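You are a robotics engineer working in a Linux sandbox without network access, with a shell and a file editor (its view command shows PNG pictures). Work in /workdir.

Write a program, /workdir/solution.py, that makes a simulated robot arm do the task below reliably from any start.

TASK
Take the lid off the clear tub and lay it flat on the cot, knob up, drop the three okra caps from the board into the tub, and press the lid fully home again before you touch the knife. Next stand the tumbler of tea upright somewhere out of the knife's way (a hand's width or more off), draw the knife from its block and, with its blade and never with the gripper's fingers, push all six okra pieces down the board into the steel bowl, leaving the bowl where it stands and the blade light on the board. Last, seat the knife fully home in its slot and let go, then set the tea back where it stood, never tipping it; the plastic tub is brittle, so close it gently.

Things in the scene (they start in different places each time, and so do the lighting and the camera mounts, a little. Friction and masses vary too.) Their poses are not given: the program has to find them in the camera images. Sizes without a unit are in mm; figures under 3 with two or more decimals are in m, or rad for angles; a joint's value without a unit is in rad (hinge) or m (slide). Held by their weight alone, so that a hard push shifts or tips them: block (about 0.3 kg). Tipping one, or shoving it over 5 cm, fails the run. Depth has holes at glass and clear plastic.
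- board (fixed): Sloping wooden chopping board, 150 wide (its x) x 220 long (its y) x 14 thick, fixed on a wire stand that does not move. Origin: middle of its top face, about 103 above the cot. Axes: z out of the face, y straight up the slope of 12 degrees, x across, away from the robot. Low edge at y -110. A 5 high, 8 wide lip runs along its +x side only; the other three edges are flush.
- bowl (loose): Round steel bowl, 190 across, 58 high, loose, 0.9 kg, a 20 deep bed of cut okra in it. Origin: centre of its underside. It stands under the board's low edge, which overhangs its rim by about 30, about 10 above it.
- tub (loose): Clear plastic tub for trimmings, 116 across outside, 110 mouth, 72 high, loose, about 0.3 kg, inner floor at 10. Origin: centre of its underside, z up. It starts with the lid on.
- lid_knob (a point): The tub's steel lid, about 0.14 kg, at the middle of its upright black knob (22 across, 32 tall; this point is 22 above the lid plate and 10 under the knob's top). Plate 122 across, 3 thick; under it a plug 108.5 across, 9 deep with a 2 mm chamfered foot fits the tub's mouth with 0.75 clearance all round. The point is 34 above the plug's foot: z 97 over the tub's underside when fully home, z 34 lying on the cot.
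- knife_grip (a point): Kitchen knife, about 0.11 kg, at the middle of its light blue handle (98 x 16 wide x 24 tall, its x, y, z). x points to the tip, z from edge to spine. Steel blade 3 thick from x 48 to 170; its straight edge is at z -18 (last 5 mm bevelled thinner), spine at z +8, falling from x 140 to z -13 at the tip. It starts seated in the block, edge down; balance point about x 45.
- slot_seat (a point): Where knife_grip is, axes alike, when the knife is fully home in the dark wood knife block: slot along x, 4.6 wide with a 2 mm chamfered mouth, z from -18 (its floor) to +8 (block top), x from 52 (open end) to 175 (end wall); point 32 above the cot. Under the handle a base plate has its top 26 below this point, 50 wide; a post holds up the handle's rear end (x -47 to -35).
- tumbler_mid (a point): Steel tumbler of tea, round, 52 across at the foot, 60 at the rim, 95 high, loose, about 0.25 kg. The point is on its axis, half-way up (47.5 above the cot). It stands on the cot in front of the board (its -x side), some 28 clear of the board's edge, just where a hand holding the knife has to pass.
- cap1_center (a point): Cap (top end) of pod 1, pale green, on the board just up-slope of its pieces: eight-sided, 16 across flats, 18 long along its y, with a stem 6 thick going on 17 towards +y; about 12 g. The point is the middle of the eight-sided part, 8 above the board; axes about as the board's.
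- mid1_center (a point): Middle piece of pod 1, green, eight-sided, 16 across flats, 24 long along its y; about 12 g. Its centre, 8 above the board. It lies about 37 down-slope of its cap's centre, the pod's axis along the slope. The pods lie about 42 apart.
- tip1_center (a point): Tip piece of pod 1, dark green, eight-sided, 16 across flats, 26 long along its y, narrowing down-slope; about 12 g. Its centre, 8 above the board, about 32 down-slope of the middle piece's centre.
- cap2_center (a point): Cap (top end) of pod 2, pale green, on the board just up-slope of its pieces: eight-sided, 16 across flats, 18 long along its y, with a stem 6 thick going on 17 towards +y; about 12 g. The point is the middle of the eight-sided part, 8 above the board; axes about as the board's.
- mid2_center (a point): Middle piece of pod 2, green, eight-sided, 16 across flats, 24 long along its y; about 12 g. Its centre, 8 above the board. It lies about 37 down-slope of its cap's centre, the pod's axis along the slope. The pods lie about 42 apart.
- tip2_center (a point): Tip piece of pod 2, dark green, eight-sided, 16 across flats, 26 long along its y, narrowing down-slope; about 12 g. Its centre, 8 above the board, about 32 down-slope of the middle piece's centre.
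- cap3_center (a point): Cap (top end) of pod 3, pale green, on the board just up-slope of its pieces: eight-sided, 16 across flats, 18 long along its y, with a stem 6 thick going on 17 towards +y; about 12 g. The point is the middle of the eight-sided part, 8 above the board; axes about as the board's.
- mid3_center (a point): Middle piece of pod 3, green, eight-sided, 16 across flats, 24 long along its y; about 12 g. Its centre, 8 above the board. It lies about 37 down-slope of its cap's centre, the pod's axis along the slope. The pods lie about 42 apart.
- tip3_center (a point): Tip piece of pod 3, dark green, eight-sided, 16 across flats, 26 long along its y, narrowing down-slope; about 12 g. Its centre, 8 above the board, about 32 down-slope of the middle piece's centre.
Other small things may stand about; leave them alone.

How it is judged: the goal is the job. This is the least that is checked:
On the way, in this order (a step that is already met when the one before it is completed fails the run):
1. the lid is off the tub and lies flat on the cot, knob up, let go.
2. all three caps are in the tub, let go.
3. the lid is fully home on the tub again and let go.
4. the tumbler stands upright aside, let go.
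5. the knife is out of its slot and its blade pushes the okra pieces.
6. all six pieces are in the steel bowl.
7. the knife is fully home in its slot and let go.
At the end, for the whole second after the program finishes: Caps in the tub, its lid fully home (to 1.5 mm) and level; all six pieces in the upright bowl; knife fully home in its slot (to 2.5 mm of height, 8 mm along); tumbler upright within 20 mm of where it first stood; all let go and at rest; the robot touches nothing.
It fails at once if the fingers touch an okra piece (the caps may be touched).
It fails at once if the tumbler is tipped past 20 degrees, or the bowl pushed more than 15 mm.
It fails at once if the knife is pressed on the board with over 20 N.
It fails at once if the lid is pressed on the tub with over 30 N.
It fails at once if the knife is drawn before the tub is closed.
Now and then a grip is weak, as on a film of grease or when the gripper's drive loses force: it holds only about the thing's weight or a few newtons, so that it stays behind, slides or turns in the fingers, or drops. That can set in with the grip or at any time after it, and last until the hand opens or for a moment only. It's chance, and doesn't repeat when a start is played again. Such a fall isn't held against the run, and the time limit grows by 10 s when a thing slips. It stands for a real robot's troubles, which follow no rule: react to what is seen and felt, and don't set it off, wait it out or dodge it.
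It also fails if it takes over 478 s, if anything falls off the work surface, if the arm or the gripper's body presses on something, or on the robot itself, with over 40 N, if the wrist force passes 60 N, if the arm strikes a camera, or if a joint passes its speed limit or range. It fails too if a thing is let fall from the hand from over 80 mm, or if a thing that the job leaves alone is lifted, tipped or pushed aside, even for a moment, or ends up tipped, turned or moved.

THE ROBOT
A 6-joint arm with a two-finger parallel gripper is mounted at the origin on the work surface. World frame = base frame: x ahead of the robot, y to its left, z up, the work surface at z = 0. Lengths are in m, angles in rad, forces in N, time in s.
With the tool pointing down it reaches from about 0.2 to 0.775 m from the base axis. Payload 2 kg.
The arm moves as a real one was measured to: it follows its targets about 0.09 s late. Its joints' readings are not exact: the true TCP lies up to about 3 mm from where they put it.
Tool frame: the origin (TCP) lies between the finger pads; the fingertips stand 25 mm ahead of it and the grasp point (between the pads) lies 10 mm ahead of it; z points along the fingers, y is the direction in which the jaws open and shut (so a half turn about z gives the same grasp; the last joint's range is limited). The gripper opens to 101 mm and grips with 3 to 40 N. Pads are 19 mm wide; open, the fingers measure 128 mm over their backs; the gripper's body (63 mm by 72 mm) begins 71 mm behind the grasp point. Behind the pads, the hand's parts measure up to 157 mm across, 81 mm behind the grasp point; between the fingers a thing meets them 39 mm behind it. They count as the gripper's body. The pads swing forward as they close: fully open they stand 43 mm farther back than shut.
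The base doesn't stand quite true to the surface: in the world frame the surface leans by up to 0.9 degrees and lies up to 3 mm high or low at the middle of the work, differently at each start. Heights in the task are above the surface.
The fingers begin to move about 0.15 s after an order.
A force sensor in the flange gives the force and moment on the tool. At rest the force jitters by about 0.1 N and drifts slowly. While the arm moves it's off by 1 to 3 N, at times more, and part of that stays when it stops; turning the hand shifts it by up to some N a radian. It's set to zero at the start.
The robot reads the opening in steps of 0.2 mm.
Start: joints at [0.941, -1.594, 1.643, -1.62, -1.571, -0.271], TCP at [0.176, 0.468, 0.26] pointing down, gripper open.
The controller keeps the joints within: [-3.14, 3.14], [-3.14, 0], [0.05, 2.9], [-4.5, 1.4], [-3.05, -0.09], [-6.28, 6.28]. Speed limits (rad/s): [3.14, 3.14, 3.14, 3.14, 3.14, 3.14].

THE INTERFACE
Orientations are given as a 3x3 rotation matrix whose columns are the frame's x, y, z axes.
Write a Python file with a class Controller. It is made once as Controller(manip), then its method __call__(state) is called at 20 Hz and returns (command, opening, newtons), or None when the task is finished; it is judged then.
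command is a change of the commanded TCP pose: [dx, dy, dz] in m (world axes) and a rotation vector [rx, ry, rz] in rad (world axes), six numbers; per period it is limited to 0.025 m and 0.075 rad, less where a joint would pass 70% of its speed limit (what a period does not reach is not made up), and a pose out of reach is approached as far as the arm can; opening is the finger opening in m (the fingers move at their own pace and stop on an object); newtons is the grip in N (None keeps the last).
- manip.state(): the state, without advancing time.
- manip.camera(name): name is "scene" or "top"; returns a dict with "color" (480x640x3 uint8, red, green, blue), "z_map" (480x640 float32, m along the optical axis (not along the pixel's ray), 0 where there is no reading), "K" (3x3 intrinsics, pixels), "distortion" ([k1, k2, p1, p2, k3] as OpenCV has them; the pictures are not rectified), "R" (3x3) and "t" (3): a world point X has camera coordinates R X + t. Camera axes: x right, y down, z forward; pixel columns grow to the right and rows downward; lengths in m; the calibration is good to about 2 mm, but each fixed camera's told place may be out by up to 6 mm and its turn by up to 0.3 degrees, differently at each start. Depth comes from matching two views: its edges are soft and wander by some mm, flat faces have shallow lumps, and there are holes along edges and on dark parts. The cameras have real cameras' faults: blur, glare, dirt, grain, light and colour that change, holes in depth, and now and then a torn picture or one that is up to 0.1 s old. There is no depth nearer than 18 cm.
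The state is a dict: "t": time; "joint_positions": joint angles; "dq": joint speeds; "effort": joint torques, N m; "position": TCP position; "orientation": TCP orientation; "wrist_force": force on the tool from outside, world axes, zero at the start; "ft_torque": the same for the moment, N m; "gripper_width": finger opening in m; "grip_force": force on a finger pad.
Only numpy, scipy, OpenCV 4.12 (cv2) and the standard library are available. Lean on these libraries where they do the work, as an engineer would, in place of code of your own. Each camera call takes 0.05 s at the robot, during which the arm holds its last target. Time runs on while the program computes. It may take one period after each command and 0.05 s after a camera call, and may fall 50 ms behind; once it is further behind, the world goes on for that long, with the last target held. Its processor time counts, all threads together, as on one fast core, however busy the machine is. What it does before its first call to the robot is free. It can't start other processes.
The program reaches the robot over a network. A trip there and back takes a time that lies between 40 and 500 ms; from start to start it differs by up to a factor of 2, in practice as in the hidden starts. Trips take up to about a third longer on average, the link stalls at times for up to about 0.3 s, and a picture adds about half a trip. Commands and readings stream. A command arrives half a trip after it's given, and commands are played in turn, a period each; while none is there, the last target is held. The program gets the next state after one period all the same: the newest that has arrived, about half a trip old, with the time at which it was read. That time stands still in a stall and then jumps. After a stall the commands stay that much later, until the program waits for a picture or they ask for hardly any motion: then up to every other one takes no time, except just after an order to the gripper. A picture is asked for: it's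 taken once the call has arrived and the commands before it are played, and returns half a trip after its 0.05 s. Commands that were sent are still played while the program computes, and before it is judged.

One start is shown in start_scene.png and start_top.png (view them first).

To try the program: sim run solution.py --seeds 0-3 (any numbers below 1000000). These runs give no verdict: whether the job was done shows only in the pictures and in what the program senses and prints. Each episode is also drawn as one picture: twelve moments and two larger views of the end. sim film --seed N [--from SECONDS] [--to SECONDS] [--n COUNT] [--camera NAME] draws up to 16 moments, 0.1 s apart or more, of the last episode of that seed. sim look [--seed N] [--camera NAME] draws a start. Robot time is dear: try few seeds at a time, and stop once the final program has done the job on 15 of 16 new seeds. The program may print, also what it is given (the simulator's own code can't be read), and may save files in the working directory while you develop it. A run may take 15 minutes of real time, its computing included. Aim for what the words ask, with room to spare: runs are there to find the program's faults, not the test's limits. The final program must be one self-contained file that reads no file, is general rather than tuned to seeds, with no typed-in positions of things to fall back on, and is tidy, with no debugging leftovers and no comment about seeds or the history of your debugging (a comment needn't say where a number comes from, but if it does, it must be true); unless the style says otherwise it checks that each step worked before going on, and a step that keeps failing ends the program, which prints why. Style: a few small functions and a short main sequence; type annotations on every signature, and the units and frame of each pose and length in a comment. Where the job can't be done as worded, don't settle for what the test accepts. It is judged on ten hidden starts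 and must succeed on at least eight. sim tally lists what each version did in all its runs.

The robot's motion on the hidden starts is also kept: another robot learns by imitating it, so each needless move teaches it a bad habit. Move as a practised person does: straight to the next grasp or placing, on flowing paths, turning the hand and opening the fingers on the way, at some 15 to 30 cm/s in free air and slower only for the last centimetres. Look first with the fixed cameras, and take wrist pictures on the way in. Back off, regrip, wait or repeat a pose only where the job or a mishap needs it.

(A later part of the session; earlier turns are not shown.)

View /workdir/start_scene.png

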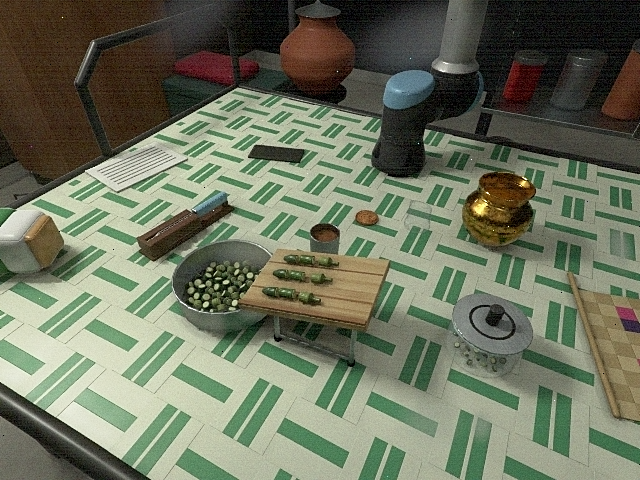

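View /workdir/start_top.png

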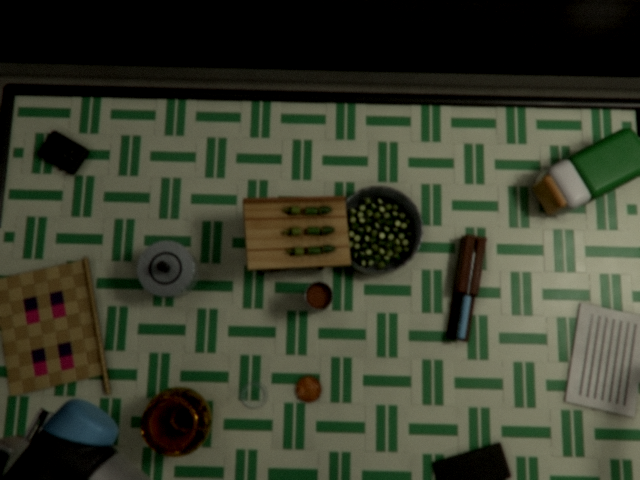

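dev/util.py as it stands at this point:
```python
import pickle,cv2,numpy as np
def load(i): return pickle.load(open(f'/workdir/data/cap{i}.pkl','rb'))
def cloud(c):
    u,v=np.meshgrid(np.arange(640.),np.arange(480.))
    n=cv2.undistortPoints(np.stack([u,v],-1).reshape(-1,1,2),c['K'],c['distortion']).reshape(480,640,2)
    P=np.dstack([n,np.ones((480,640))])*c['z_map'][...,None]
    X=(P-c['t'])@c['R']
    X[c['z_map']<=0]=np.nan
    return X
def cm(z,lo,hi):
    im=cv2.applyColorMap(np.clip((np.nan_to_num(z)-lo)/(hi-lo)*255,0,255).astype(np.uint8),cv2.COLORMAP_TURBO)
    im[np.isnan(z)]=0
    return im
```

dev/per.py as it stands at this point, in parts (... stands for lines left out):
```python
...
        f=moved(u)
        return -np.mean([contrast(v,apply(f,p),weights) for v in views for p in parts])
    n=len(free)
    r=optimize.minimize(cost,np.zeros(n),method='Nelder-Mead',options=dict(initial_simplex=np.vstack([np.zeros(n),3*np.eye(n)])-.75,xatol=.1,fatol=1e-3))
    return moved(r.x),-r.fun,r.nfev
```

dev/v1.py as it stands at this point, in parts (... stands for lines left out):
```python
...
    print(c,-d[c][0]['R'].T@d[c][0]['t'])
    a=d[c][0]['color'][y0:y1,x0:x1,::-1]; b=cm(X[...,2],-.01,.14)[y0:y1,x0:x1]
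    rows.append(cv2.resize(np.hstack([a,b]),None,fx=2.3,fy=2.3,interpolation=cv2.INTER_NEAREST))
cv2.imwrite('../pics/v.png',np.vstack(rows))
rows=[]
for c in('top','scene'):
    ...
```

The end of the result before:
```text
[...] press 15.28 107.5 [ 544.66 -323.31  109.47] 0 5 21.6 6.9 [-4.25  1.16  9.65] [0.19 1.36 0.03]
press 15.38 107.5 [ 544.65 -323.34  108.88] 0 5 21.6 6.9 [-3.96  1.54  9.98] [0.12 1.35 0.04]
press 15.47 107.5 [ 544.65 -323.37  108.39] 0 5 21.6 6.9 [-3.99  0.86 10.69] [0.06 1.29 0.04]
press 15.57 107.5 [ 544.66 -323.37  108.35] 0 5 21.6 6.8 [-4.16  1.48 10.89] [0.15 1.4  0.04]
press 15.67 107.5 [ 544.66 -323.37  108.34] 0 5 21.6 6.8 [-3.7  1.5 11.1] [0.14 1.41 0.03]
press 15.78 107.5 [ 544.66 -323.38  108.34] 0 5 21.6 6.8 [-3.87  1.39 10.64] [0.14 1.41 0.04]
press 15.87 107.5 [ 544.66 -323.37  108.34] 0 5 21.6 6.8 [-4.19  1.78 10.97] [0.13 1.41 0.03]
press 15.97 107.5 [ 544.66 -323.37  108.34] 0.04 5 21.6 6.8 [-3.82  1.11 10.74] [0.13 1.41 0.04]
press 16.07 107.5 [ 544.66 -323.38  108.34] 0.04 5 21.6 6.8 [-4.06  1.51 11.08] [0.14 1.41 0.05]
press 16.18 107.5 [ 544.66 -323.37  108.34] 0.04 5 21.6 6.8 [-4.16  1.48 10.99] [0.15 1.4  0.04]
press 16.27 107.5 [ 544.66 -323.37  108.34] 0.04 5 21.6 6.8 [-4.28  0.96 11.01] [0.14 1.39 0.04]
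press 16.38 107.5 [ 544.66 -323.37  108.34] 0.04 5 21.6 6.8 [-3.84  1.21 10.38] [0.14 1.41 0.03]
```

```bash
cd /workdir; cat > solution.py <<'E'
"""Bin the okra caps, push the pieces into the bowl with the knife, put all back.

Units are m, rad, N and s. A pose is a 4x4 matrix. Unless a comment says
otherwise, poses and points are in the cot frame: the world frame, levelled so
that the cot as the scene camera sees it is z = 0.
"""
from __future__ import annotations

from collections.abc import Callable, Generator, Iterator, Sequence
from dataclasses import dataclass
from functools import cached_property, lru_cache
from typing import Any

import cv2
import numpy as np
from scipy import ndimage, optimize
from scipy.spatial.transform import Rotation

Array = np.ndarray
Pair = tuple[float, float]
Order = tuple[Array, float, float]  # change of TCP pose (world), opening, newtons
Steps = Generator[Order, dict, Any]  # yields an order each period, is sent the state


class Failure(Exception):
    """The job cannot go on."""


class Mishap(Exception):
    """An attempt went wrong and may be made again."""


# ---------------------------------------------------------------- geometry

def pose(xyz: Sequence[float] = (0, 0, 0), yaw: float = 0, pitch: float = 0, roll: float = 0) -> Array:
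    frame = np.eye(4)
    frame[:3, :3] = Rotation.from_euler("ZYX", [yaw, pitch, roll]).as_matrix()
    frame[:3, 3] = xyz
    return frame


def apply(frame: Array, points: Array | Sequence) -> Array:
    return np.asarray(points) @ frame[:3, :3].T + frame[:3, 3]


def inverse(frame: Array) -> Array:
    return np.linalg.inv(frame)


def raised(frame: Array, height: float) -> Array:
    return pose((0, 0, height)) @ frame


def yaw_of(frame: Array) -> float:
    return float(np.arctan2(frame[1, 0], frame[0, 0]))


def turn(start: Array, end: Array) -> Array:
    """Rotation vector from one pose to another, in their parent's axes."""
    return Rotation.from_matrix(end[:3, :3] @ start[:3, :3].T).as_rotvec()


def box(x: Sequence[float], y: Sequence[float], z: Sequence[float]) -> Array:
    return np.array([(a, b, c) for a in x for b in y for c in z], float)


def ring(radius: float, z: float, count: int = 40) -> Array:
    angle = np.linspace(0, 2 * np.pi, count, endpoint=False)
    return np.c_[radius * np.cos(angle), radius * np.sin(angle), np.full(count, z)]


def grid(x: Pair, y: Pair, z: float, step: float) -> Array:
    a, b = np.meshgrid(np.arange(*x, step), np.arange(*y, step), indexing="ij")
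    return np.dstack([a, b, np.full_like(a, z)])


def disc(cells: int) -> Array:
    return cv2.getStructuringElement(cv2.MORPH_ELLIPSE, (cells, cells))


def fit_plane(points: Array) -> Array:
    """(a, b, c) of z = a x + b y + c, with outliers left out."""
    rows = np.c_[points[:, :2], np.ones(len(points))]
    keep = np.ones(len(points), bool)
    for tolerance in (0.012, 0.007, 0.005, 0.005):
        plane = np.linalg.lstsq(rows[keep], points[keep, 2], rcond=None)[0]
        keep = abs(rows @ plane - points[:, 2]) < tolerance
    return plane


# Shapes, each as convex parts given by their corners in the thing's own frame.
BOARD = [box((-0.075, 0.075), (-0.11, 0.11), (-0.014, 0))]
LID = [ring(0.031, -0.022), ring(0.035, -0.022)]  # the dark ring on its plate; origin lid_knob
TUMBLER = [ring(0.028, 0.095)]  # its mouth; origin under its foot
HANDLE = [box((-0.049, 0.049), (-0.008, 0.008), (-0.012, 0.012))]  # origin knife_grip
BLOCK = [np.vstack([box((0.052, 0.181), (-0.021, 0.021), (0.008,)),  # origin slot_seat
                    box((0.052, 0.184), (-0.025, 0.025), (-0.032, -0.026))])]
BOARD_SLOPE = np.radians(12)
BOARD_HEIGHT = 0.103  # of its origin
KNOB_ON_TUB, KNOB_ON_COT = 0.097, 0.034  # height of lid_knob
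SEAT_HEIGHT = 0.032  # of slot_seat

CELL = 0.004  # of the map of the cot
MAP = grid((0.1, 0.86), (-0.62, 0.62), 0, CELL)  # the cells' centres
MIDDLE = np.array([0.5, 0, 0])  # of the arm's reach


def cells(points: Array) -> tuple[Array, Array]:
    """Map row and column under each point."""
    index = np.rint((points[..., :2] - MAP[0, 0, :2]) / CELL).astype(int)
    return index[..., 0].clip(0, MAP.shape[0] - 1), index[..., 1].clip(0, MAP.shape[1] - 1)


def distance_from(point: Array) -> Array:
    """Map of the level distance from a point."""
    return np.linalg.norm(MAP[..., :2] - point[:2], axis=2)


# ---------------------------------------------------------------- cameras

@lru_cache
def pixel_rays(intrinsics: tuple, distortion: tuple) -> Array:
    """Each pixel's ray in the camera frame, scaled to z = 1."""
    pixels = np.dstack(np.meshgrid(np.arange(640.0), np.arange(480.0))).reshape(-1, 1, 2)
    flat = cv2.undistortPoints(pixels, np.reshape(intrinsics, (3, 3)), np.array(distortion))
    return np.dstack([flat.reshape(480, 640, 2), np.ones((480, 640))]).astype(np.float32)


class View:
    """One picture. mount takes the cot frame to the world as that camera was told it."""

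    def __init__(self, shot: dict, mount: Array) -> None:
        self.shot = shot
        self.to_camera = np.vstack([np.c_[shot["R"], shot["t"]], (0, 0, 0, 1)]) @ mount
        self.eye = inverse(self.to_camera)[:3, 3]

    @cached_property
    def xyz(self) -> Array:
        """Each pixel's point; NaN where there is no depth."""
        depth = np.where(self.shot["z_map"] > 0, self.shot["z_map"], np.nan)
        rays = pixel_rays(tuple(self.shot["K"].ravel()), tuple(self.shot["distortion"]))
        return cv2.transform(rays * depth[..., None], inverse(self.to_camera)[:3])

    @cached_property
    def solid(self) -> Array:
        """Mask of the pixels whose depth is not smeared over an edge."""
        depth = cv2.medianBlur(self.shot["z_map"], 3)
        return (cv2.morphologyEx(depth, cv2.MORPH_GRADIENT, np.ones((3, 3))) < 0.02) & (self.shot["z_map"] > 0)

    @cached_property
    def tone(self) -> Array:
        """Each pixel's log brightness, redness (red over green) and blueness (blue over red)."""
        r, g, b = cv2.split(np.log(cv2.GaussianBlur(self.shot["color"].astype(np.float32), (0, 0), 0.7) + 12))
        return cv2.merge([(r + g + b) / 3, r - g, b - r])

    def project(self, points: Array) -> Array:
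        """Pixel (column, row) of each point."""
        local = apply(self.to_camera, points)
        x, y = local[..., 0] / local[..., 2], local[..., 1] / local[..., 2]
        k1, k2, p1, p2, k3 = self.shot["distortion"]
        r2 = x * x + y * y
        gain = 1 + r2 * (k1 + r2 * (k2 + r2 * k3)) + 2 * (p1 * y + p2 * x)
        intrinsics = self.shot["K"]
        return np.stack([x * gain + p2 * r2, y * gain + p1 * r2], -1) * intrinsics.diagonal()[:2] + intrinsics[:2, 2]

    def sample(self, image: Array, points: Array) -> Array:
        """The image's values at a 2-D array of points."""
        pixels = self.project(points).astype(np.float32)
        return cv2.remap(image, pixels, None, cv2.INTER_LINEAR, borderMode=cv2.BORDER_REPLICATE)


def level(shot: dict) -> Array:
    """The mount that makes the cot z = 0 in this picture."""
    points = View(shot, np.eye(4)).xyz[::4, ::4].reshape(-1, 3) - MIDDLE
    a, b, c = fit_plane(points[np.all(abs(points) < (0.3, 0.5, 0.03), axis=1)])
    return pose(MIDDLE + (0, 0, c), 0, -a, b) @ pose(-MIDDLE)


def register(top: View, scene: View) -> Array:
    """Transform from the scene camera's cot frame to the top camera's, from the cot's pattern."""
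    step, slack = 0.003, 10  # slack in steps
    points = grid((0.2, 0.8), (-0.48, 0.48), 0, step)
    bare = np.all([abs(view.sample(view.xyz, points)[..., 2]) < 0.012 for view in (scene, top)], axis=0)
    bare = ndimage.binary_erosion(ndimage.binary_closing(bare, iterations=2), iterations=4)
    images = [view.sample(view.tone, points)[..., 0] for view in (scene, top)]
    a, b = (cv2.GaussianBlur((image - cv2.GaussianBlur(image, (0, 0), 8)) * bare, (0, 0), 1) for image in images)
    column, row = cv2.minMaxLoc(cv2.matchTemplate(b, a[slack:-slack, slack:-slack], cv2.TM_CCORR))[3]
    warp = np.float32([[1, 0, column - slack], [0, 1, row - slack]])
    warp = cv2.findTransformECC(a, b, warp, cv2.MOTION_AFFINE, (3, 20, 1e-4), None, 1)[1]
    change = pose((*warp[::-1, 2] * step, 0))
    change[:2, :2] = warp[::-1, 1::-1]
    return pose(points[0, 0]) @ change @ pose(-points[0, 0])


def contrast(view: View, corners: Array, reach: float) -> float:
    """How strong (0 to 1) the edge is along a convex part's outline, over +-reach pixels."""
    hull = cv2.convexHull(view.project(corners).astype(np.float32))[:, 0]
    sides = np.roll(hull, -1, axis=0) - hull
    ends = np.r_[0, np.cumsum(np.linalg.norm(sides, axis=1))]
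    along = (np.arange(120) + 0.5) / 120 * ends[-1]
    side = np.searchsorted(ends, along) - 1
    tangent = sides[side] / np.diff(ends)[side, None]
    pixels = hull[side] + tangent * (along - ends[side])[:, None]
    normal = tangent[:, ::-1] * (reach, -reach)
    inner, outer = cv2.remap(view.tone, np.float32([pixels - normal, pixels + normal]), None, cv2.INTER_LINEAR)
    return float(np.tanh(np.linalg.norm((inner - outer) * (1, 2, 2), axis=1)).mean())


def snap(views: Sequence[View], guess: Array, parts: Sequence[Array], turns: bool = False) -> tuple[Array, float]:
    """Slide (and turn) a shape over the cot until its outline lies on the pictures' edges."""
    def moved(step: Array) -> Array:  # step in mm, mm, and hundredths of a rad
        return pose((*step[:2] / 1000, 0)) @ guess @ pose(yaw=step[2] / 100 if turns else 0)

    def cost(step: Array, reach: float) -> float:
        frame = moved(step)
        return -np.mean([contrast(view, apply(frame, part), reach) for view in views for part in parts])

    best = np.zeros(3 if turns else 2)
    for reach, span in ((2, 4), (1, 1.5)):
        simplex = best + span * (np.eye(len(best) + 1, len(best)) - 0.25)
        fit = optimize.minimize(cost, best, (reach,), "Nelder-Mead",
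                                options={"initial_simplex": simplex, "xatol": span / 10, "fatol": 1})
        best = fit.x
    return moved(best), -fit.fun


# ---------------------------------------------------------------- finding things

def spread(points: Array) -> tuple[Array, Array]:
    """Centre and long axis of points seen from above, and the sides of a rectangle spread like them."""
    variances, axes = np.linalg.eigh(np.cov(points[:, :2].T))
    return pose((*points[:, :2].mean(0), 0), np.arctan2(axes[1, 1], axes[0, 1])), np.sqrt(12 * variances[::-1])


def find_blob(view: View, band: Pair, size: Pair, name: str) -> tuple[Array, Array]:
    """Level pose and points of the patch within a band of heights that best matches a size."""
    height = cv2.medianBlur(np.nan_to_num(view.xyz[..., 2]), 3)
    points = view.xyz[(height > band[0]) & (height < band[1]) & (view.shot["z_map"] > 0)]
    taken = np.zeros(MAP.shape[:2], np.uint8)
    taken[cells(points)] = 1
    taken = cv2.morphologyEx(cv2.morphologyEx(taken, cv2.MORPH_CLOSE, disc(3)), cv2.MORPH_OPEN, disc(3))
    labels, count = ndimage.label(taken)
    blobs = [spread(MAP[labels == label]) for label in range(1, count + 1)]
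    misses = [np.linalg.norm(np.log(sides / size)) for _, sides in blobs]
    if min(misses, default=1) > 0.35:
        raise Mishap(f"the {name} is not to be seen")
    best = int(np.argmin(misses))
    return blobs[best][0], points[labels[cells(points)] == best + 1]


def find_board(views: Sequence[View]) -> Array:
    """Pose of the board."""
    blob, points = find_blob(views[0], (0.068, 0.14), (0.22, 0.155), "board")
    uphill = np.sign(fit_plane(points)[:2] @ blob[:2, 0])
    guess = pose((*blob[:2, 3], BOARD_HEIGHT), yaw_of(blob) - uphill * np.pi / 2, 0, BOARD_SLOPE)
    found = snap(views, guess, BOARD, turns=True)[0]
    return pose(found[:3, 3], yaw_of(found), 0, BOARD_SLOPE)


def find_okra(views: Sequence[View], board: Array) -> Array:
    """Points 1 mm apart (board frame) covering the okra on the board, stems left out."""
    points = grid((-0.07, 0.068), (-0.106, 0.106), 0.008, 0.001)
    redness = np.mean([view.sample(view.tone, apply(board, points))[..., 1] for view in views], axis=0)
    wood = np.median(redness)
    green = ndimage.binary_fill_holes(redness < wood - np.clip(0.7 * wood, 0.06, 0.13))
    return points[cv2.morphologyEx(green.astype(np.uint8), cv2.MORPH_OPEN, disc(11)) > 0]


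def find_caps(okra: Array) -> list[Array]:
    """Centres (board frame) of the caps: the top ends of the three pods."""
    across = np.unique(okra[:, 0])
    lanes = [lane for lane in np.split(across, np.flatnonzero(np.diff(across) > 0.004) + 1) if len(lane) > 10]
    if len(lanes) != 3:
        raise Mishap(f"{len(lanes)} pods are to be seen, not 3")
    pods = [okra[np.isin(okra[:, 0], lane)] for lane in lanes]
    return [pod[pod[:, 1] > pod[:, 1].max() - 0.024].mean(0) for pod in pods]


def find_lid(views: Sequence[View]) -> Array:
    """Pose of lid_knob, with the lid's tilt."""
    try:
        blob, points = find_blob(views[0], (0.055, 0.12), (0.108, 0.108), "lid")
    except Mishap:
        blob, points = find_blob(views[0], (0.007, 0.12), (0.11, 0.11), "lid")
    lid = blob
    for view in (views[0], views[-1]):
        points = view.xyz[view.solid & (view.xyz[..., 2] < points[:, 2].max())] - (*lid[:2, 3], 0)
        a, b, c = fit_plane(points[abs(np.hypot(*points[:, :2].T) - 0.038) < 0.014])
        centre = (*lid[:2, 3], c)
        lid = snap(views, pose(centre, 0, -np.arctan(a), np.arctan(b)) @ pose((0, 0, 0.022)), LID)[0]
        points = points + (*centre[:2], 0)
    return lid


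def find_tumbler(views: Sequence[View]) -> Array:
    """Pose of the foot of the upright tumbler."""
    blob = find_blob(views[0], (0.06, 0.11), (0.054, 0.054), "tumbler")[0]
    return snap(views, pose(blob[:3, 3]), TUMBLER)[0]


def blue_points(view: View, near: Array, radius: float) -> Array:
    """The points of the knife's handle within a radius of a point."""
    _, redness, blueness = cv2.split(view.tone)
    white = np.median(blueness[(abs(view.xyz[..., 2]) < 0.005) & (redness > -0.15)])
    close = np.linalg.norm(view.xyz - np.float32(near), axis=2) < radius
    return view.xyz[close & (blueness > white + 0.25) & (blueness + redness > white + 0.08)]


def find_knife(views: Sequence[View]) -> Array:
    """Pose of knife_grip, the knife being in its block."""
    blob = find_blob(views[0], (0.024, 0.056), (0.22, 0.042), "knife block")[0]
    handle = blue_points(views[0], blob[:3, 3], 0.15)
    if len(handle) < 50:
        raise Mishap("the knife's handle is not to be seen")
    centre = handle.mean(0)
    backwards = (blob[:2, 3] - centre[:2]) @ blob[:2, 0] < 0
    return snap(views, pose((*centre[:2], SEAT_HEIGHT), yaw_of(blob) + np.pi * backwards), HANDLE + BLOCK, True)[0]


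def sight_hand(view: View, hand: Array) -> Array:
    """How far from the robot's reading of it the camera sees the hand.

    Depth on the gripper's grey case and on the wrist gives the shift across the
    tool; the seam under the case gives the shift along it.
    """
    half, corner, wrist, seam = np.array([0.0178, 0.0346]), 0.0066, 0.0367, -0.111  # tool frame

    def gaps(shift: Array, case: Array, collar: Array) -> Array:
        out = abs(case - shift) - (half - corner)
        to_case = np.linalg.norm(out.clip(0), axis=1) + out.max(1).clip(None, 0) - corner
        return np.r_[to_case, np.linalg.norm(collar - shift, axis=1) - wrist]

    points = apply(inverse(hand), view.xyz[view.solid])
    points = points[np.all(abs(points[:, :2]) < 0.06, axis=1)]
    eye = apply(inverse(hand), view.eye)[:2]
    depths = seam + np.arange(-0.018, 0.018, 0.0005)
    faces = [box([np.sign(eye[0]) * half[0]], np.linspace(-0.026, 0.026, 15), depths),
             box(np.linspace(-0.01, 0.01, 15), [np.sign(eye[1]) * half[1]], depths)]
    shift = np.zeros(3)
    for scale in (0.003, 0.001):
        behind = seam + shift[2] - points[:, 2]
        case, collar = points[abs(behind - 0.03) < 0.024, :2], points[abs(behind - 0.124) < 0.012, :2]
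        if len(case) < 100:
            raise Mishap("the hand is not to be seen")
        shift[:2] = optimize.least_squares(gaps, shift[:2], loss="cauchy", f_scale=scale, x_scale=0.001,
                                           args=(case, collar)).x
        shades = [view.sample(view.tone, apply(hand, face + (*shift[:2], 0)).reshape(15, -1, 3))[..., 0].mean(0)
                  for face in faces]
        shift[2] = depths[np.argmin(ndimage.gaussian_filter1d(eye ** 2 @ shades, 2, order=1))] - seam
    return hand[:3, :3] @ shift


def map_cot(top: View, scene: View) -> tuple[Array, Array]:
    """Maps of the height of what stands on the cot, and of where it is not bare."""
    heights = np.zeros(MAP.shape[:2], np.float32)
    for view in (top, scene):
        height = cv2.medianBlur(np.nan_to_num(view.xyz[..., 2]), 3)
        points = view.xyz[(height > 0.011) & (height < 0.24) & (view.solid | (view is top)) & (view.shot["z_map"] > 0)]
        np.maximum.at(heights, cells(points), points[:, 2])
    holes = [view.sample(cv2.medianBlur(np.float32(view.shot["z_map"] == 0), 5), MAP + (0, 0, 0.04)) > 0.5
             for view in (top, scene)]
    glass = ndimage.binary_opening(holes[0] & holes[1]) & (cv2.dilate(heights, disc(7)) == 0)
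    heights[glass] = 0.12
    redness = top.sample(top.tone, MAP)[..., 1]
    stripe, white = np.percentile(redness[heights == 0], (8, 60))
    pattern = ndimage.binary_closing(redness < (stripe + white) / 2, disc(23), border_value=1)
    stained = ndimage.binary_opening(redness > white + 0.15)
    return heights, (heights > 0) | stained | ~pattern


# ---------------------------------------------------------------- the arm

PERIOD = 0.05
FAST, SLOW = 0.28, 0.04  # m/s, in free air and next to things
ACCELERATION = 0.9
TURN_RADIUS = 0.2  # a rad of turn counts as this many m of path
DOWN = pose(roll=np.pi)  # tool pointing down
FINGERTIP = 0.025  # ahead of the TCP, shut


def setback(opening: float) -> float:
    """How far behind their shut place the pads stand: they swing on 55 mm links."""
    return 0.055 * (1 - np.sqrt(1 - (0.058 + opening / 0.11) ** 2))


def schedule(path: Array, speed: float, ease: Pair) -> Array:
    """Where to be in each period along a polyline, taking ease[0] of its start and ease[1] of its end slowly."""
    length = np.r_[0, np.cumsum(np.linalg.norm(np.diff(path, axis=0), axis=1))]
    s, step = np.linspace(0, length[-1] + 1e-6, 200, retstep=True)
    dense = np.stack([np.interp(s, length, axis) for axis in path.T], axis=1)
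    bend = ndimage.gaussian_filter1d(np.gradient(np.gradient(dense, step, axis=0), step, axis=0), 0.004 / step + 1, 0)
    limit = np.minimum(speed ** 2, 1.3 * ACCELERATION / (np.linalg.norm(bend, axis=1) + 1e-6))  # of speed squared
    limit[(s < ease[0]) | (s > s[-1] - ease[1])] = SLOW ** 2
    limit[[0, -1]] = 0
    v = np.sqrt(np.min(limit + 2 * ACCELERATION * abs(s[:, None] - s), axis=1))
    time = np.r_[0, np.cumsum(2 * step / (v[1:] + v[:-1]))]
    at = np.interp(np.arange(0, time[-1] + 2 * PERIOD, PERIOD), time, s)
    return ndimage.uniform_filter1d(np.stack([np.interp(at, s, axis) for axis in dense.T], axis=1), 3, 0, mode="nearest")


class Arm:
    """Streams the commanded TCP pose, and watches the grip and the wrist force."""

    def __init__(self, state: dict, base: Array) -> None:
        self.state, self.base = state, base  # base takes the cot frame to the world
        self.pose = self.measured()  # as last commanded
        self.opening, self.newtons = state["gripper_width"], 10.0
        self.held = 0.0  # the least opening while a thing is in the hand

    def measured(self) -> Array:
        return inverse(self.base) @ np.vstack([np.c_[self.state["orientation"], self.state["position"]], (0, 0, 0, 1)])

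    def step(self, target: Array) -> Steps:
        old, new = self.base @ self.pose, self.base @ target
        self.pose = target
        self.state = yield np.r_[new[:3, 3] - old[:3, 3], turn(old, new)], self.opening, self.newtons

    def wait(self, seconds: float) -> Steps:
        for _ in range(round(seconds / PERIOD)):
            yield from self.step(self.pose)

    def follow(self, frames: Sequence[Array], speed: float = FAST, ease: Pair = (0, 0),
               opening: float | None = None) -> Steps:
        """Flow through the poses to a stop at the last; the fingers go to opening on the way."""
        start = self.pose
        path = np.array([np.r_[frame[:3, 3], turn(start, frame) * TURN_RADIUS] for frame in (start, *frames)])
        points = schedule(path, speed, ease)
        for count, point in enumerate(points):
            target = pose(point[:3])
            target[:3, :3] = Rotation.from_rotvec(point[3:] / TURN_RADIUS).as_matrix() @ start[:3, :3]
            if opening is not None and count >= 0.45 * len(points):
                self.opening = opening
            yield from self.step(target)
            if self.state["gripper_width"] < self.held:
                raise Mishap("it slipped from the fingers")

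    def grip(self, width: float, newtons: float) -> Steps:
        """Close on a thing of a width, and make sure that it is there."""
        self.opening, self.newtons = max(width - 0.012, 0), newtons
        for _ in range(round(3 / PERIOD)):
            yield from self.step(self.pose)
            if self.state["grip_force"] > 0.5 * newtons and abs(self.state["gripper_width"] - width) < 0.005:
                self.held = self.opening + 0.002
                return
        raise Mishap("the fingers did not get a grip")

    def release(self, opening: float) -> Steps:
        self.opening, self.held = opening, 0.0
        yield from self.wait(0.3)


# ---------------------------------------------------------------- the job

@dataclass(frozen=True)
class Grasp:
    """How a thing is held."""
    point: tuple[float, float, float]  # between the fingertips, in the thing's frame
    width: float
    opening: float  # on the way to it and from it
    newtons: float
    underside: Array  # its lowest outline, in the thing's frame

    @property
    def tool(self) -> Array:
        """Pose of the TCP in the thing's frame."""
        return raised(pose(self.point), FINGERTIP - setback(self.width)) @ DOWN


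LID_GRASP = Grasp((0, 0, -0.009), 0.022, 0.042, 5, ring(0.05, -0.034, 8))
CAP_GRASP = Grasp((0, 0, -0.004), 0.016, 0.029, 8, box((-0.01, 0.01), (0,), (-0.008,)))
TUMBLER_GRASP = Grasp((0, 0, 0.071), 0.060, 0.078, 12, ring(0.016, 0, 6))
KNIFE_GRASP = Grasp((0.035, 0, -0.009), 0.016, 0.036, 10, box(np.linspace(-0.04, 0.16, 7), (0,), (-0.018,)))
PRESS = 0.0015  # past where a thing comes to rest: the fingers slide that far on it


class Job:
    def __init__(self, manip: Any, state: dict) -> None:
        self.manip = manip
        shots = {name: manip.camera(name) for name in ("top", "scene")}
        self.mounts = {name: level(shot) for name, shot in shots.items()}
        scene = View(shots["scene"], self.mounts["scene"])
        base = pose((self.mounts["scene"] + self.mounts["top"])[:3, 3] / 2)
        base[:3, :3] = Rotation.from_matrix([mount[:3, :3] for mount in self.mounts.values()]).mean().as_matrix()
        self.mounts["top"] = self.mounts["top"] @ register(View(shots["top"], self.mounts["top"]), scene)
        views = View(shots["top"], self.mounts["top"]), scene
        self.arm = Arm(state, base)
        self.sightings: list[tuple[Array, Array]] = []
        self.board = find_board(views)
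        self.okra = find_okra(views, self.board)
        self.caps = find_caps(self.okra)
        self.lid, self.tumbler, self.knife = find_lid(views), find_tumbler(views), find_knife(views)
        self.heights, self.clutter = map_cot(*views)
        self.heights[distance_from(self.tumbler[:3, 3]) < 0.045] = 0
        self.seen = abs(scene.sample(cv2.medianBlur(np.nan_to_num(scene.xyz[..., 2], nan=1), 5), MAP)) < 0.01
        self.standing = {"tumbler": (self.tumbler[:3, 3], 0.032, 0.095)}

    def reach(self, thing: Array, grasp: Grasp) -> Array:
        """The pose to command so that the hand comes to a thing as the camera sees it."""
        hand = thing @ grasp.tool
        if not self.sightings:
            return hand
        places, shifts = np.array(self.sightings).swapaxes(0, 1)
        weights = (np.sum((places - hand[:3, 3]) ** 2, axis=1) + 0.1 ** 2) ** -3
        return pose(-np.average(shifts, axis=0, weights=weights)) @ hand

    def look(self) -> Steps:
        yield from self.arm.wait(0.25)
        view = View(self.manip.camera("scene"), self.mounts["scene"])
        self.sightings.append((self.arm.pose[:3, 3], sight_hand(view, self.arm.pose)))
        return view

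    def arc(self, goal: Array, load: Grasp | None = None, rise: float = 0.01, drop: float = 0.01,
            hop: float = 0.15) -> list[Array]:
        start = self.arm.pose
        heights = self.heights.copy()
        for centre, radius, height in self.standing.values():
            heights = np.maximum(heights, height * (distance_from(centre) < radius), dtype=np.float32)
        heights = cv2.dilate(heights, disc(13))
        outline = box((0,), (-0.03, 0, 0.03), (FINGERTIP,))
        if load:
            outline = np.vstack([outline, apply(inverse(load.tool), load.underside)])
        u = np.linspace(0, 1, 50)
        bezier = np.c_[(1 - u) ** 3, 3 * u * (1 - u) ** 2, 3 * u ** 2 * (1 - u), u ** 3]
        share = bezier[:, 2:].sum(1, keepdims=True)
        frames = np.tile(np.eye(4), (len(u), 1, 1))
        frames[:, :3, :3] = Rotation.from_rotvec(share * turn(start, goal)).as_matrix() @ start[:3, :3]
        frames[:, :2, 3] = start[:2, 3] + share * (goal - start)[:2, 3]
        swept = np.array([apply(frame, outline) for frame in frames])
        floor = (heights[cells(swept)] + 0.018 - swept[..., 2]).max(1)
        bulge = hop * np.linalg.norm((goal - start)[:2, 3])
        lowest = start[2, 3] + rise, goal[2, 3] + drop
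        controls = optimize.linprog(
            np.ones(4), np.vstack([-bezier, (1, -1, 0, 0), (0, 0, -1, 1)]),
            -np.r_[floor, bulge * (rise > 0), bulge * (drop > 0)],
            bounds=[(lowest[0], None)] * 2 + [(lowest[1], None)] * 2).x
        frames[:, 2, 3] = bezier @ controls
        return [*frames, goal]

    def free_spot(self, origin: Array, radius: float, allowed: Array) -> Array:
        room = ndimage.distance_transform_edt(~self.clutter & self.seen) * CELL
        reachable = abs(distance_from(np.zeros(2)) - 0.5) < 0.17
        cost = np.where((room > radius) & reachable & allowed, distance_from(origin) - 0.5 * room.clip(0, radius + 0.02), np.inf)
        if np.isinf(cost.min()):
            raise Failure("there is no free spot on the cot")
        return MAP[np.unravel_index(cost.argmin(), cost.shape)]

    def run(self) -> Steps:
        arm, board = self.arm, self.board
        along, across = yaw_of(board) + np.pi / 2, yaw_of(board)
        tub = pose((*self.lid[:2, 3], KNOB_ON_TUB), along)
        rest = pose(self.free_spot(tub[:3, 3], 0.075, distance_from(tub[:3, 3]) > 0.15) + (0, 0, KNOB_ON_COT), along)
        # lid off
        yield from arm.follow(self.arc(raised(self.reach(tub, LID_GRASP), 0.045), rise=0, drop=0), opening=LID_GRASP.opening)
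        yield from self.look()
        on_tub = self.reach(tub, LID_GRASP)
        yield from arm.follow([raised(on_tub, 0.025), on_tub], ease=(0, 0.005))
        yield from arm.grip(0.022, LID_GRASP.newtons)
        on_cot = self.reach(rest, LID_GRASP)
        yield from arm.follow(self.arc(raised(on_cot, -PRESS), LID_GRASP), ease=(0.01, 0.01))
        yield from arm.release(LID_GRASP.opening)
        self.standing["lid"] = (rest[:3, 3], 0.061, 0.044)
        for i, cap in enumerate(self.caps):
            cap = pose(apply(board, cap), along)
            if i == 0:
                yield from arm.follow(self.arc(raised(self.reach(cap, CAP_GRASP), 0.04), drop=0), opening=CAP_GRASP.opening)
                yield from self.look()
                hand = self.reach(cap, CAP_GRASP)
                yield from arm.follow([raised(hand, 0.022), hand], ease=(0, 0.008))
            else:
                yield from arm.follow(self.arc(self.reach(cap, CAP_GRASP)), ease=(0, 0.008))
            yield from arm.grip(0.016, CAP_GRASP.newtons)
            yield from arm.follow(self.arc(self.reach(tub @ pose(ring(0.014, -0.042, 3)[i]), CAP_GRASP), CAP_GRASP))
            yield from arm.release(CAP_GRASP.opening)
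        yield from arm.follow(self.arc(on_cot), ease=(0, 0.005), opening=LID_GRASP.opening)
        yield from arm.grip(0.022, LID_GRASP.newtons)
        del self.standing["lid"]
        yield from arm.follow(self.arc(raised(on_tub, -PRESS), LID_GRASP), ease=(0, 0.018))
        yield from arm.wait(0.15)
        yield from arm.release(LID_GRASP.opening)
        # tumbler aside
        home = pose(self.tumbler[:3, 3], across)
        start = board @ pose((max(cap[0] for cap in self.caps) + 0.014 - 0.17, self.okra[:, 1].max() - 0.02, 0.0215))
        end = start @ pose((0, -0.118 - apply(inverse(board), start[:3, 3])[1], 0))
        way = np.zeros(MAP.shape[:2], np.uint8)
        for a, b in ((start, end), (start, self.knife), (end, self.knife)):
            corners = np.vstack([apply(frame, box((-0.05, 0.17), (0,), (0,))) for frame in (a, b)])
            cv2.fillConvexPoly(way, cv2.convexHull(np.stack(cells(corners)[::-1], 1).astype(np.int32)), 1)
        allowed = (ndimage.distance_transform_edt(way == 0) * CELL > 0.135) & (distance_from(home[:3, 3]) > 0.135)
        aside = pose(self.free_spot(home[:3, 3], 0.05, allowed), across)
        yield from arm.follow(self.arc(raised(self.reach(home, TUMBLER_GRASP), 0.04), drop=0), opening=TUMBLER_GRASP.opening)
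        yield from self.look()
        at_home = self.reach(home, TUMBLER_GRASP)
        yield from arm.follow([raised(at_home, 0.022), at_home], ease=(0, 0.005))
        yield from arm.grip(0.06, TUMBLER_GRASP.newtons)
        del self.standing["tumbler"]
        at_side = self.reach(aside, TUMBLER_GRASP)
        yield from arm.follow(self.arc(raised(at_side, -PRESS), TUMBLER_GRASP, 0.03, 0.025, 0.08), 0.18, (0.005, 0.01))
        yield from arm.release(TUMBLER_GRASP.opening)
        self.standing["tumbler"] = (aside[:3, 3], 0.032, 0.095)
        # knife
        yield from arm.follow(self.arc(raised(self.reach(self.knife, KNIFE_GRASP), 0.045), drop=0), opening=KNIFE_GRASP.opening)
        yield from self.look()
        seat = self.reach(self.knife, KNIFE_GRASP)
        yield from arm.follow([raised(seat, 0.025), seat], ease=(0, 0.005))
        yield from arm.grip(0.016, KNIFE_GRASP.newtons)
        yield from arm.follow(self.arc(self.reach(start @ pose((0, 0, 0.03)), KNIFE_GRASP), KNIFE_GRASP, drop=0), ease=(0.01, 0))
        yield from self.look()
        yield from arm.follow([self.reach(frame, KNIFE_GRASP) for frame in (start, end, end @ pose((0, 0, 0.04)))], 0.07)
        yield from self.look()
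        back = seat @ pose((-0.002, 0, 0))
        entry = [back @ pose((0, 0, -height), pitch=pitch) for height, pitch in ((0.032, 0.08), (0.018, 0.06), (0.006, 0), (-PRESS, 0))]
        yield from arm.follow(self.arc(entry[0], KNIFE_GRASP, rise=0) + entry[1:], ease=(0, 0.045))
        yield from arm.release(KNIFE_GRASP.opening)
        # tumbler back
        yield from arm.follow(self.arc(raised(at_side, 0.04), drop=0), opening=TUMBLER_GRASP.opening)
        yield from self.look()
        yield from arm.follow([at_side], ease=(0, 0.005))
        yield from arm.grip(0.06, TUMBLER_GRASP.newtons)
        del self.standing["tumbler"]
        yield from arm.follow(self.arc(raised(at_home, -PRESS), TUMBLER_GRASP, 0.03, 0.025, 0.08), 0.18, (0.005, 0.01))
        yield from arm.release(TUMBLER_GRASP.opening)
        yield from arm.follow([raised(at_home, 0.08)])
        yield from self.look()


class Controller:
    def __init__(self, manip: Any) -> None:
        self.manip = manip
        self.steps: Steps | None = None

    def __call__(self, state: dict) -> Order | None:
        try:
            if self.steps is None:
                self.steps = Job(self.manip, state).run()
                return next(self.steps)
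            return self.steps.send(state)
        except (Failure, Mishap) as failure:
            print(f"Stopped: {failure}")
        except StopIteration:
            pass
        return None
E
cat > dev/hook.py <<'E'

# ---- development harness (not part of the solution)
import pickle as _pk, time as _tm, traceback as _tb, inspect as _ins
_Base = Controller
class _Manip:
    def __init__(s, m, owner): s.m, s.o = m, owner
    def state(s): return s.m.state()
    def camera(s, name):
        shot = s.m.camera(name); job = s.o.job()
        s.o.shots.append(dict(name=name, shot=shot, t=s.m.state()['t'], hand=job.arm.pose.copy() if job and hasattr(job,'arm') else None))
        return shot
_jobs = []
_init = Job.__init__
def _spy(self, *a, **k):
    _jobs.append(self); _init(self, *a, **k)
Job.__init__ = _spy
class Controller(_Base):
    def __init__(s, manip):
        s.log, s.shots = [], []
        super().__init__(_Manip(manip, s))
    def job(s): return _jobs[-1] if _jobs else None
    def where(s):
        g, out = s.steps, []
        while g is not None and getattr(g, 'gi_frame', None):
            out.append(f"{g.gi_code.co_name}:{g.gi_frame.f_lineno}"); g = g.gi_yieldfrom
        return out
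    def __call__(s, state):
        t0 = _tm.process_time()
        try: r = super().__call__(state)
        except Exception:
            print(_tb.format_exc()); r = None
        job = s.job()
        if r is not None:
            if 'INJECT' in globals(): r = INJECT(s, job, state, r)
            s.log.append(dict(state=state, cmd=job.arm.pose.copy(), order=r, where=s.where(), cpu=_tm.process_time()-t0))
        else:
            name = 'run_%04d' % (int(abs(s.shots[0]['shot']['t'][0])*1e6) % 10000)
            keep = {k: v for k, v in vars(job).items() if isinstance(v, (np.ndarray, list, dict, float))} if job else {}
            if job and hasattr(job, 'arm'): keep['base'] = job.arm.base
            try: _pk.dumps(keep)
            except Exception: keep = {k: v for k, v in keep.items() if isinstance(v, np.ndarray) or k in ('mounts','sightings','caps')}
            _pk.dump(dict(log=s.log, shots=s.shots, job=keep), open(f'/workdir/data/{name}.pkl', 'wb')); print(name)
        return r
E
cat > dev/t5.py <<'E'
import sys;sys.path.insert(0,'/workdir')
from solution import *
from util import load,cm
import time
np.set_printoptions(precision=1,suppress=True,linewidth=200)
class M:
    def __init__(s,d,k): s.d=d;s.k=k
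    def camera(s,n): return s.d[n][s.k]
tiles=[]
for i in range(12):
    d=load(i)
    for k in range(3):
        t0=time.process_time()
        try: j=Job(M(d,k),d['state'])
        except Mishap as e: print(i,k,e);continue
        f=lambda T:np.r_[T[:3,3]*1e3,np.degrees(yaw_of(T))]
        print(i,f(j.board),f(j.lid)[:3],np.degrees(j.lid[:2,2]),f(j.tumbler)[:2],f(j.knife),np.array(j.caps)[:,:2].ravel()*1e3,round(time.process_time()-t0,2))
    im=cm(j.heights,0,.2);im[j.clutter&(j.heights==0)]=(255,255,255);im[~j.clutter&~j.seen]=(90,90,90)
    tiles.append(cv2.resize(im[::-1,::-1],None,fx=2,fy=2,interpolation=0))
cv2.imwrite('../pics/v.png',np.vstack([np.hstack(tiles[i:i+3]) for i in(0,3,6,9)]))
E
cd dev; python3 t5.py
```

View /workdir/pics/v.png

```text
0 [612.   44.4 103.   -8.9] [500.7 342.7  96.1] [1. 0.] [476.5  37.5] [ 407.5 -317.3   32.    -4.9] [-39.4   9.2  -1.5   5.5  40.2   8.5] 1.37
0 [612.   44.3 103.   -8.8] [500.7 342.8  96.4] [1.  0.2] [476.5  37.7] [ 407.5 -317.4   32.    -4.9] [-39.5   9.8  -1.4   5.5  40.2   7.7] 1.12
0 [612.   44.4 103.   -8.9] [500.6 342.8  96.1] [0.9 0. ] [476.6  37.5] [ 407.5 -317.4   32.    -4.8] [-39.5   9.8  -1.3   6.   40.    9.3] 1.04
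1 [624.4  60.1 103.   -7.9] [521.2 327.5  96.7] [0.1 0.1] [489.   52.5] [ 413.4 -305.3   32.    -7.3] [-39.7   8.3   0.7  13.1  44.    9.5] 1.14
1 [624.2  60.3 103.   -7.7] [520.9 327.6  96.5] [-0.5  0. ] [488.7  52.4] [ 413.4 -305.4   32.    -7.2] [-39.6   8.3   0.6  12.3  44.1   9.4] 1.25
1 [624.2  60.1 103.   -7.7] [521.  327.7  96.5] [-0.4  0.6] [488.8  52.5] [ 413.4 -305.3   32.    -7.3] [-39.5   9.1   0.7  13.1  44.2   9.5] 1.03
2 [583.2  44.  103.    1.5] [525.2 326.9  96.7] [ 0.6 -0.5] [450.4  37.1] [ 439.2 -358.4   32.     4.4] [-38.8   6.3  -0.8   9.5  44.2   8.5] 1.16
2 [583.5  44.  103.    1.4] [524.9 327.   96.5] [-0.2 -0.3] [450.3  37.3] [ 439.2 -358.6   32.     4.5] [-39.    6.3  -1.1   9.6  43.7   9.1] 1.1
2 [583.3  44.  103.    1.5] [525.1 327.   96.6] [ 0.3 -0.3] [450.5  37.3] [ 439.4 -358.3   32.     4.5] [-38.8   6.4  -0.6  10.3  43.9   8.5] 1.26
3 [610.2  87.1 103.    7.9] [ 543.5 -352.8   96.6] [0.6 0.2] [480.6  62.3] [413.6 337.2  32.   -6.8] [-43.9   8.1  -3.1  11.2  43.9   7.4] 1.4
3 [610.3  86.9 103.    7.9] [ 545.4 -357.6   95.7] [ 0.9 -1. ] [480.5  62.3] [413.7 337.3  32.   -6.9] [-43.9   8.2  -3.2  11.2  43.8   7.4] 1.2
3 [610.3  87.  103.    8. ] [ 546.  -356.4   96.7] [ 0.8 -0.5] [480.4  62.1] [413.5 337.1  32.   -6.8] [-44.    8.2  -3.2  11.2  43.8   7.3] 1.33
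4 [591.4  50.5 103.   -7.2] [ 545.3 -316.2   95.6] [ 0.9 -1.4] [453.7  30.9] [387.4 334.5  32.   -2.6] [-39.    9.3   3.3  12.2  42.4  11.5] 1.16
4 [591.8  51.3 103.   -7.4] [ 545.8 -315.6   95.6] [1.7 0. ] [453.5  31. ] [387.  334.   32.   -2.3] [-39.2   8.3   3.1  11.5  42.   10.5] 1.25
4 [591.4  50.6 103.   -7.1] [ 545.4 -316.    95.8] [ 1.5 -0.5] [453.8  31.1] [387.4 334.5  32.   -2.6] [-39.2   9.1   3.8  13.2  42.3  11.4] 1.23
5 0 4 pods are to be seen, not 3
5 1 4 pods are to be seen, not 3
5 2 4 pods are to be seen, not 3
6 0 4 pods are to be seen, not 3
6 1 4 pods are to be seen, not 3
6 2 4 pods are to be seen, not 3
7 [609.5  48.4 103.   -1.9] [ 555.2 -359.4   96.7] [0.4 1.1] [475.5  40.2] [426.1 291.8  32.    8.3] [-41.3   6.5  -2.7   8.3  40.6  13. ] 1.34
7 [609.4  48.4 103.   -1.9] [ 558.8 -362.7   96.1] [ 1.3 -0.6] [475.8  40.4] [426.  291.7  32.    8.3] [-41.    7.2  -2.4   9.4  40.4  14. ] 1.23
7 [609.8  48.5 103.   -1.8] [ 555.2 -359.9   96.4] [ 0.8 -0.1] [475.7  40.4] [426.1 291.7  32.    8.3] [-40.9   6.5  -2.7   9.9  40.5  13. ] 1.29
8 [601.9  86.3 103.    5.4] [518.4 314.9  96.9] [ 0.7 -0.2] [469.6  54. ] [ 423.2 -357.5   32.     2.7] [-43.9   8.1  -2.7   4.9  39.9   7. ] 1.32
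8 [602.2  86.4 103.    5.3] [521.7 316.8  96.6] [-0.1 -0.7] [469.5  54. ] [ 422.8 -357.3   32.     2.7] [-43.7   8.2  -3.1   5.1  39.6   7. ] 1.25
8 [602.   86.3 103.    5.4] [518.2 315.   96.5] [ 0.3 -0.2] [469.5  54. ] [ 422.6 -357.    32.     2.7] [-43.6   8.3  -2.8   5.2  39.8   7.4] 1.41
9 0 4 pods are to be seen, not 3
9 [621.1  48.9 103.    5.3] [501.  312.1  96.5] [-0.2  0.3] [489.9  23.6] [ 430.2 -334.7   32.    -4.8] [-40.8  14.8   1.4  10.5  40.    8.4] 1.18
9 2 4 pods are to be seen, not 3
10 [585.8  55.1 103.   -8.3] [ 551.7 -336.7   95.5] [-0.1  0.3] [453.4  67. ] [404.7 316.3  32.    7.7] [-40.9  11.6  -2.1   6.7  38.4  10.5] 1.42
10 [585.9  55.1 103.   -8.4] [ 551.4 -336.7   95.7] [-1.   0.2] [453.4  67. ] [404.5 316.2  32.    7.7] [-40.6  11.7  -2.3   6.7  38.5  10. ] 1.0
10 [585.8  55.2 103.   -8.4] [ 551.7 -336.2   96.2] [-0.5  1.3] [453.3  66.9] [404.3 316.2  32.    7.7] [-41.   10.8  -2.    6.2  38.5   9.2] 1.16
11 [628.3  46.2 103.   -6.4] [ 561.3 -351.4   96.3] [ 0.6 -0.1] [497.   56.7] [399.7 354.5  32.   -8.5] [-41.4   9.1  -2.   11.3  39.4   7.2] 1.3
11 [628.1  46.3 103.   -6.3] [ 556.9 -350.2   96.2] [0.3 0.7] [496.9  56.7] [399.8 354.5  32.   -8.5] [-41.1   9.1  -1.7  11.3  39.5   7.1] 1.35
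11 [628.   46.3 103.   -6.3] [ 554.9 -354.4   96.1] [ 0.3 -0.5] [497.   56.6] [399.9 354.9  32.   -8.6] [-41.3   9.1  -1.8  11.2  39.5   7.1] 1.22
```

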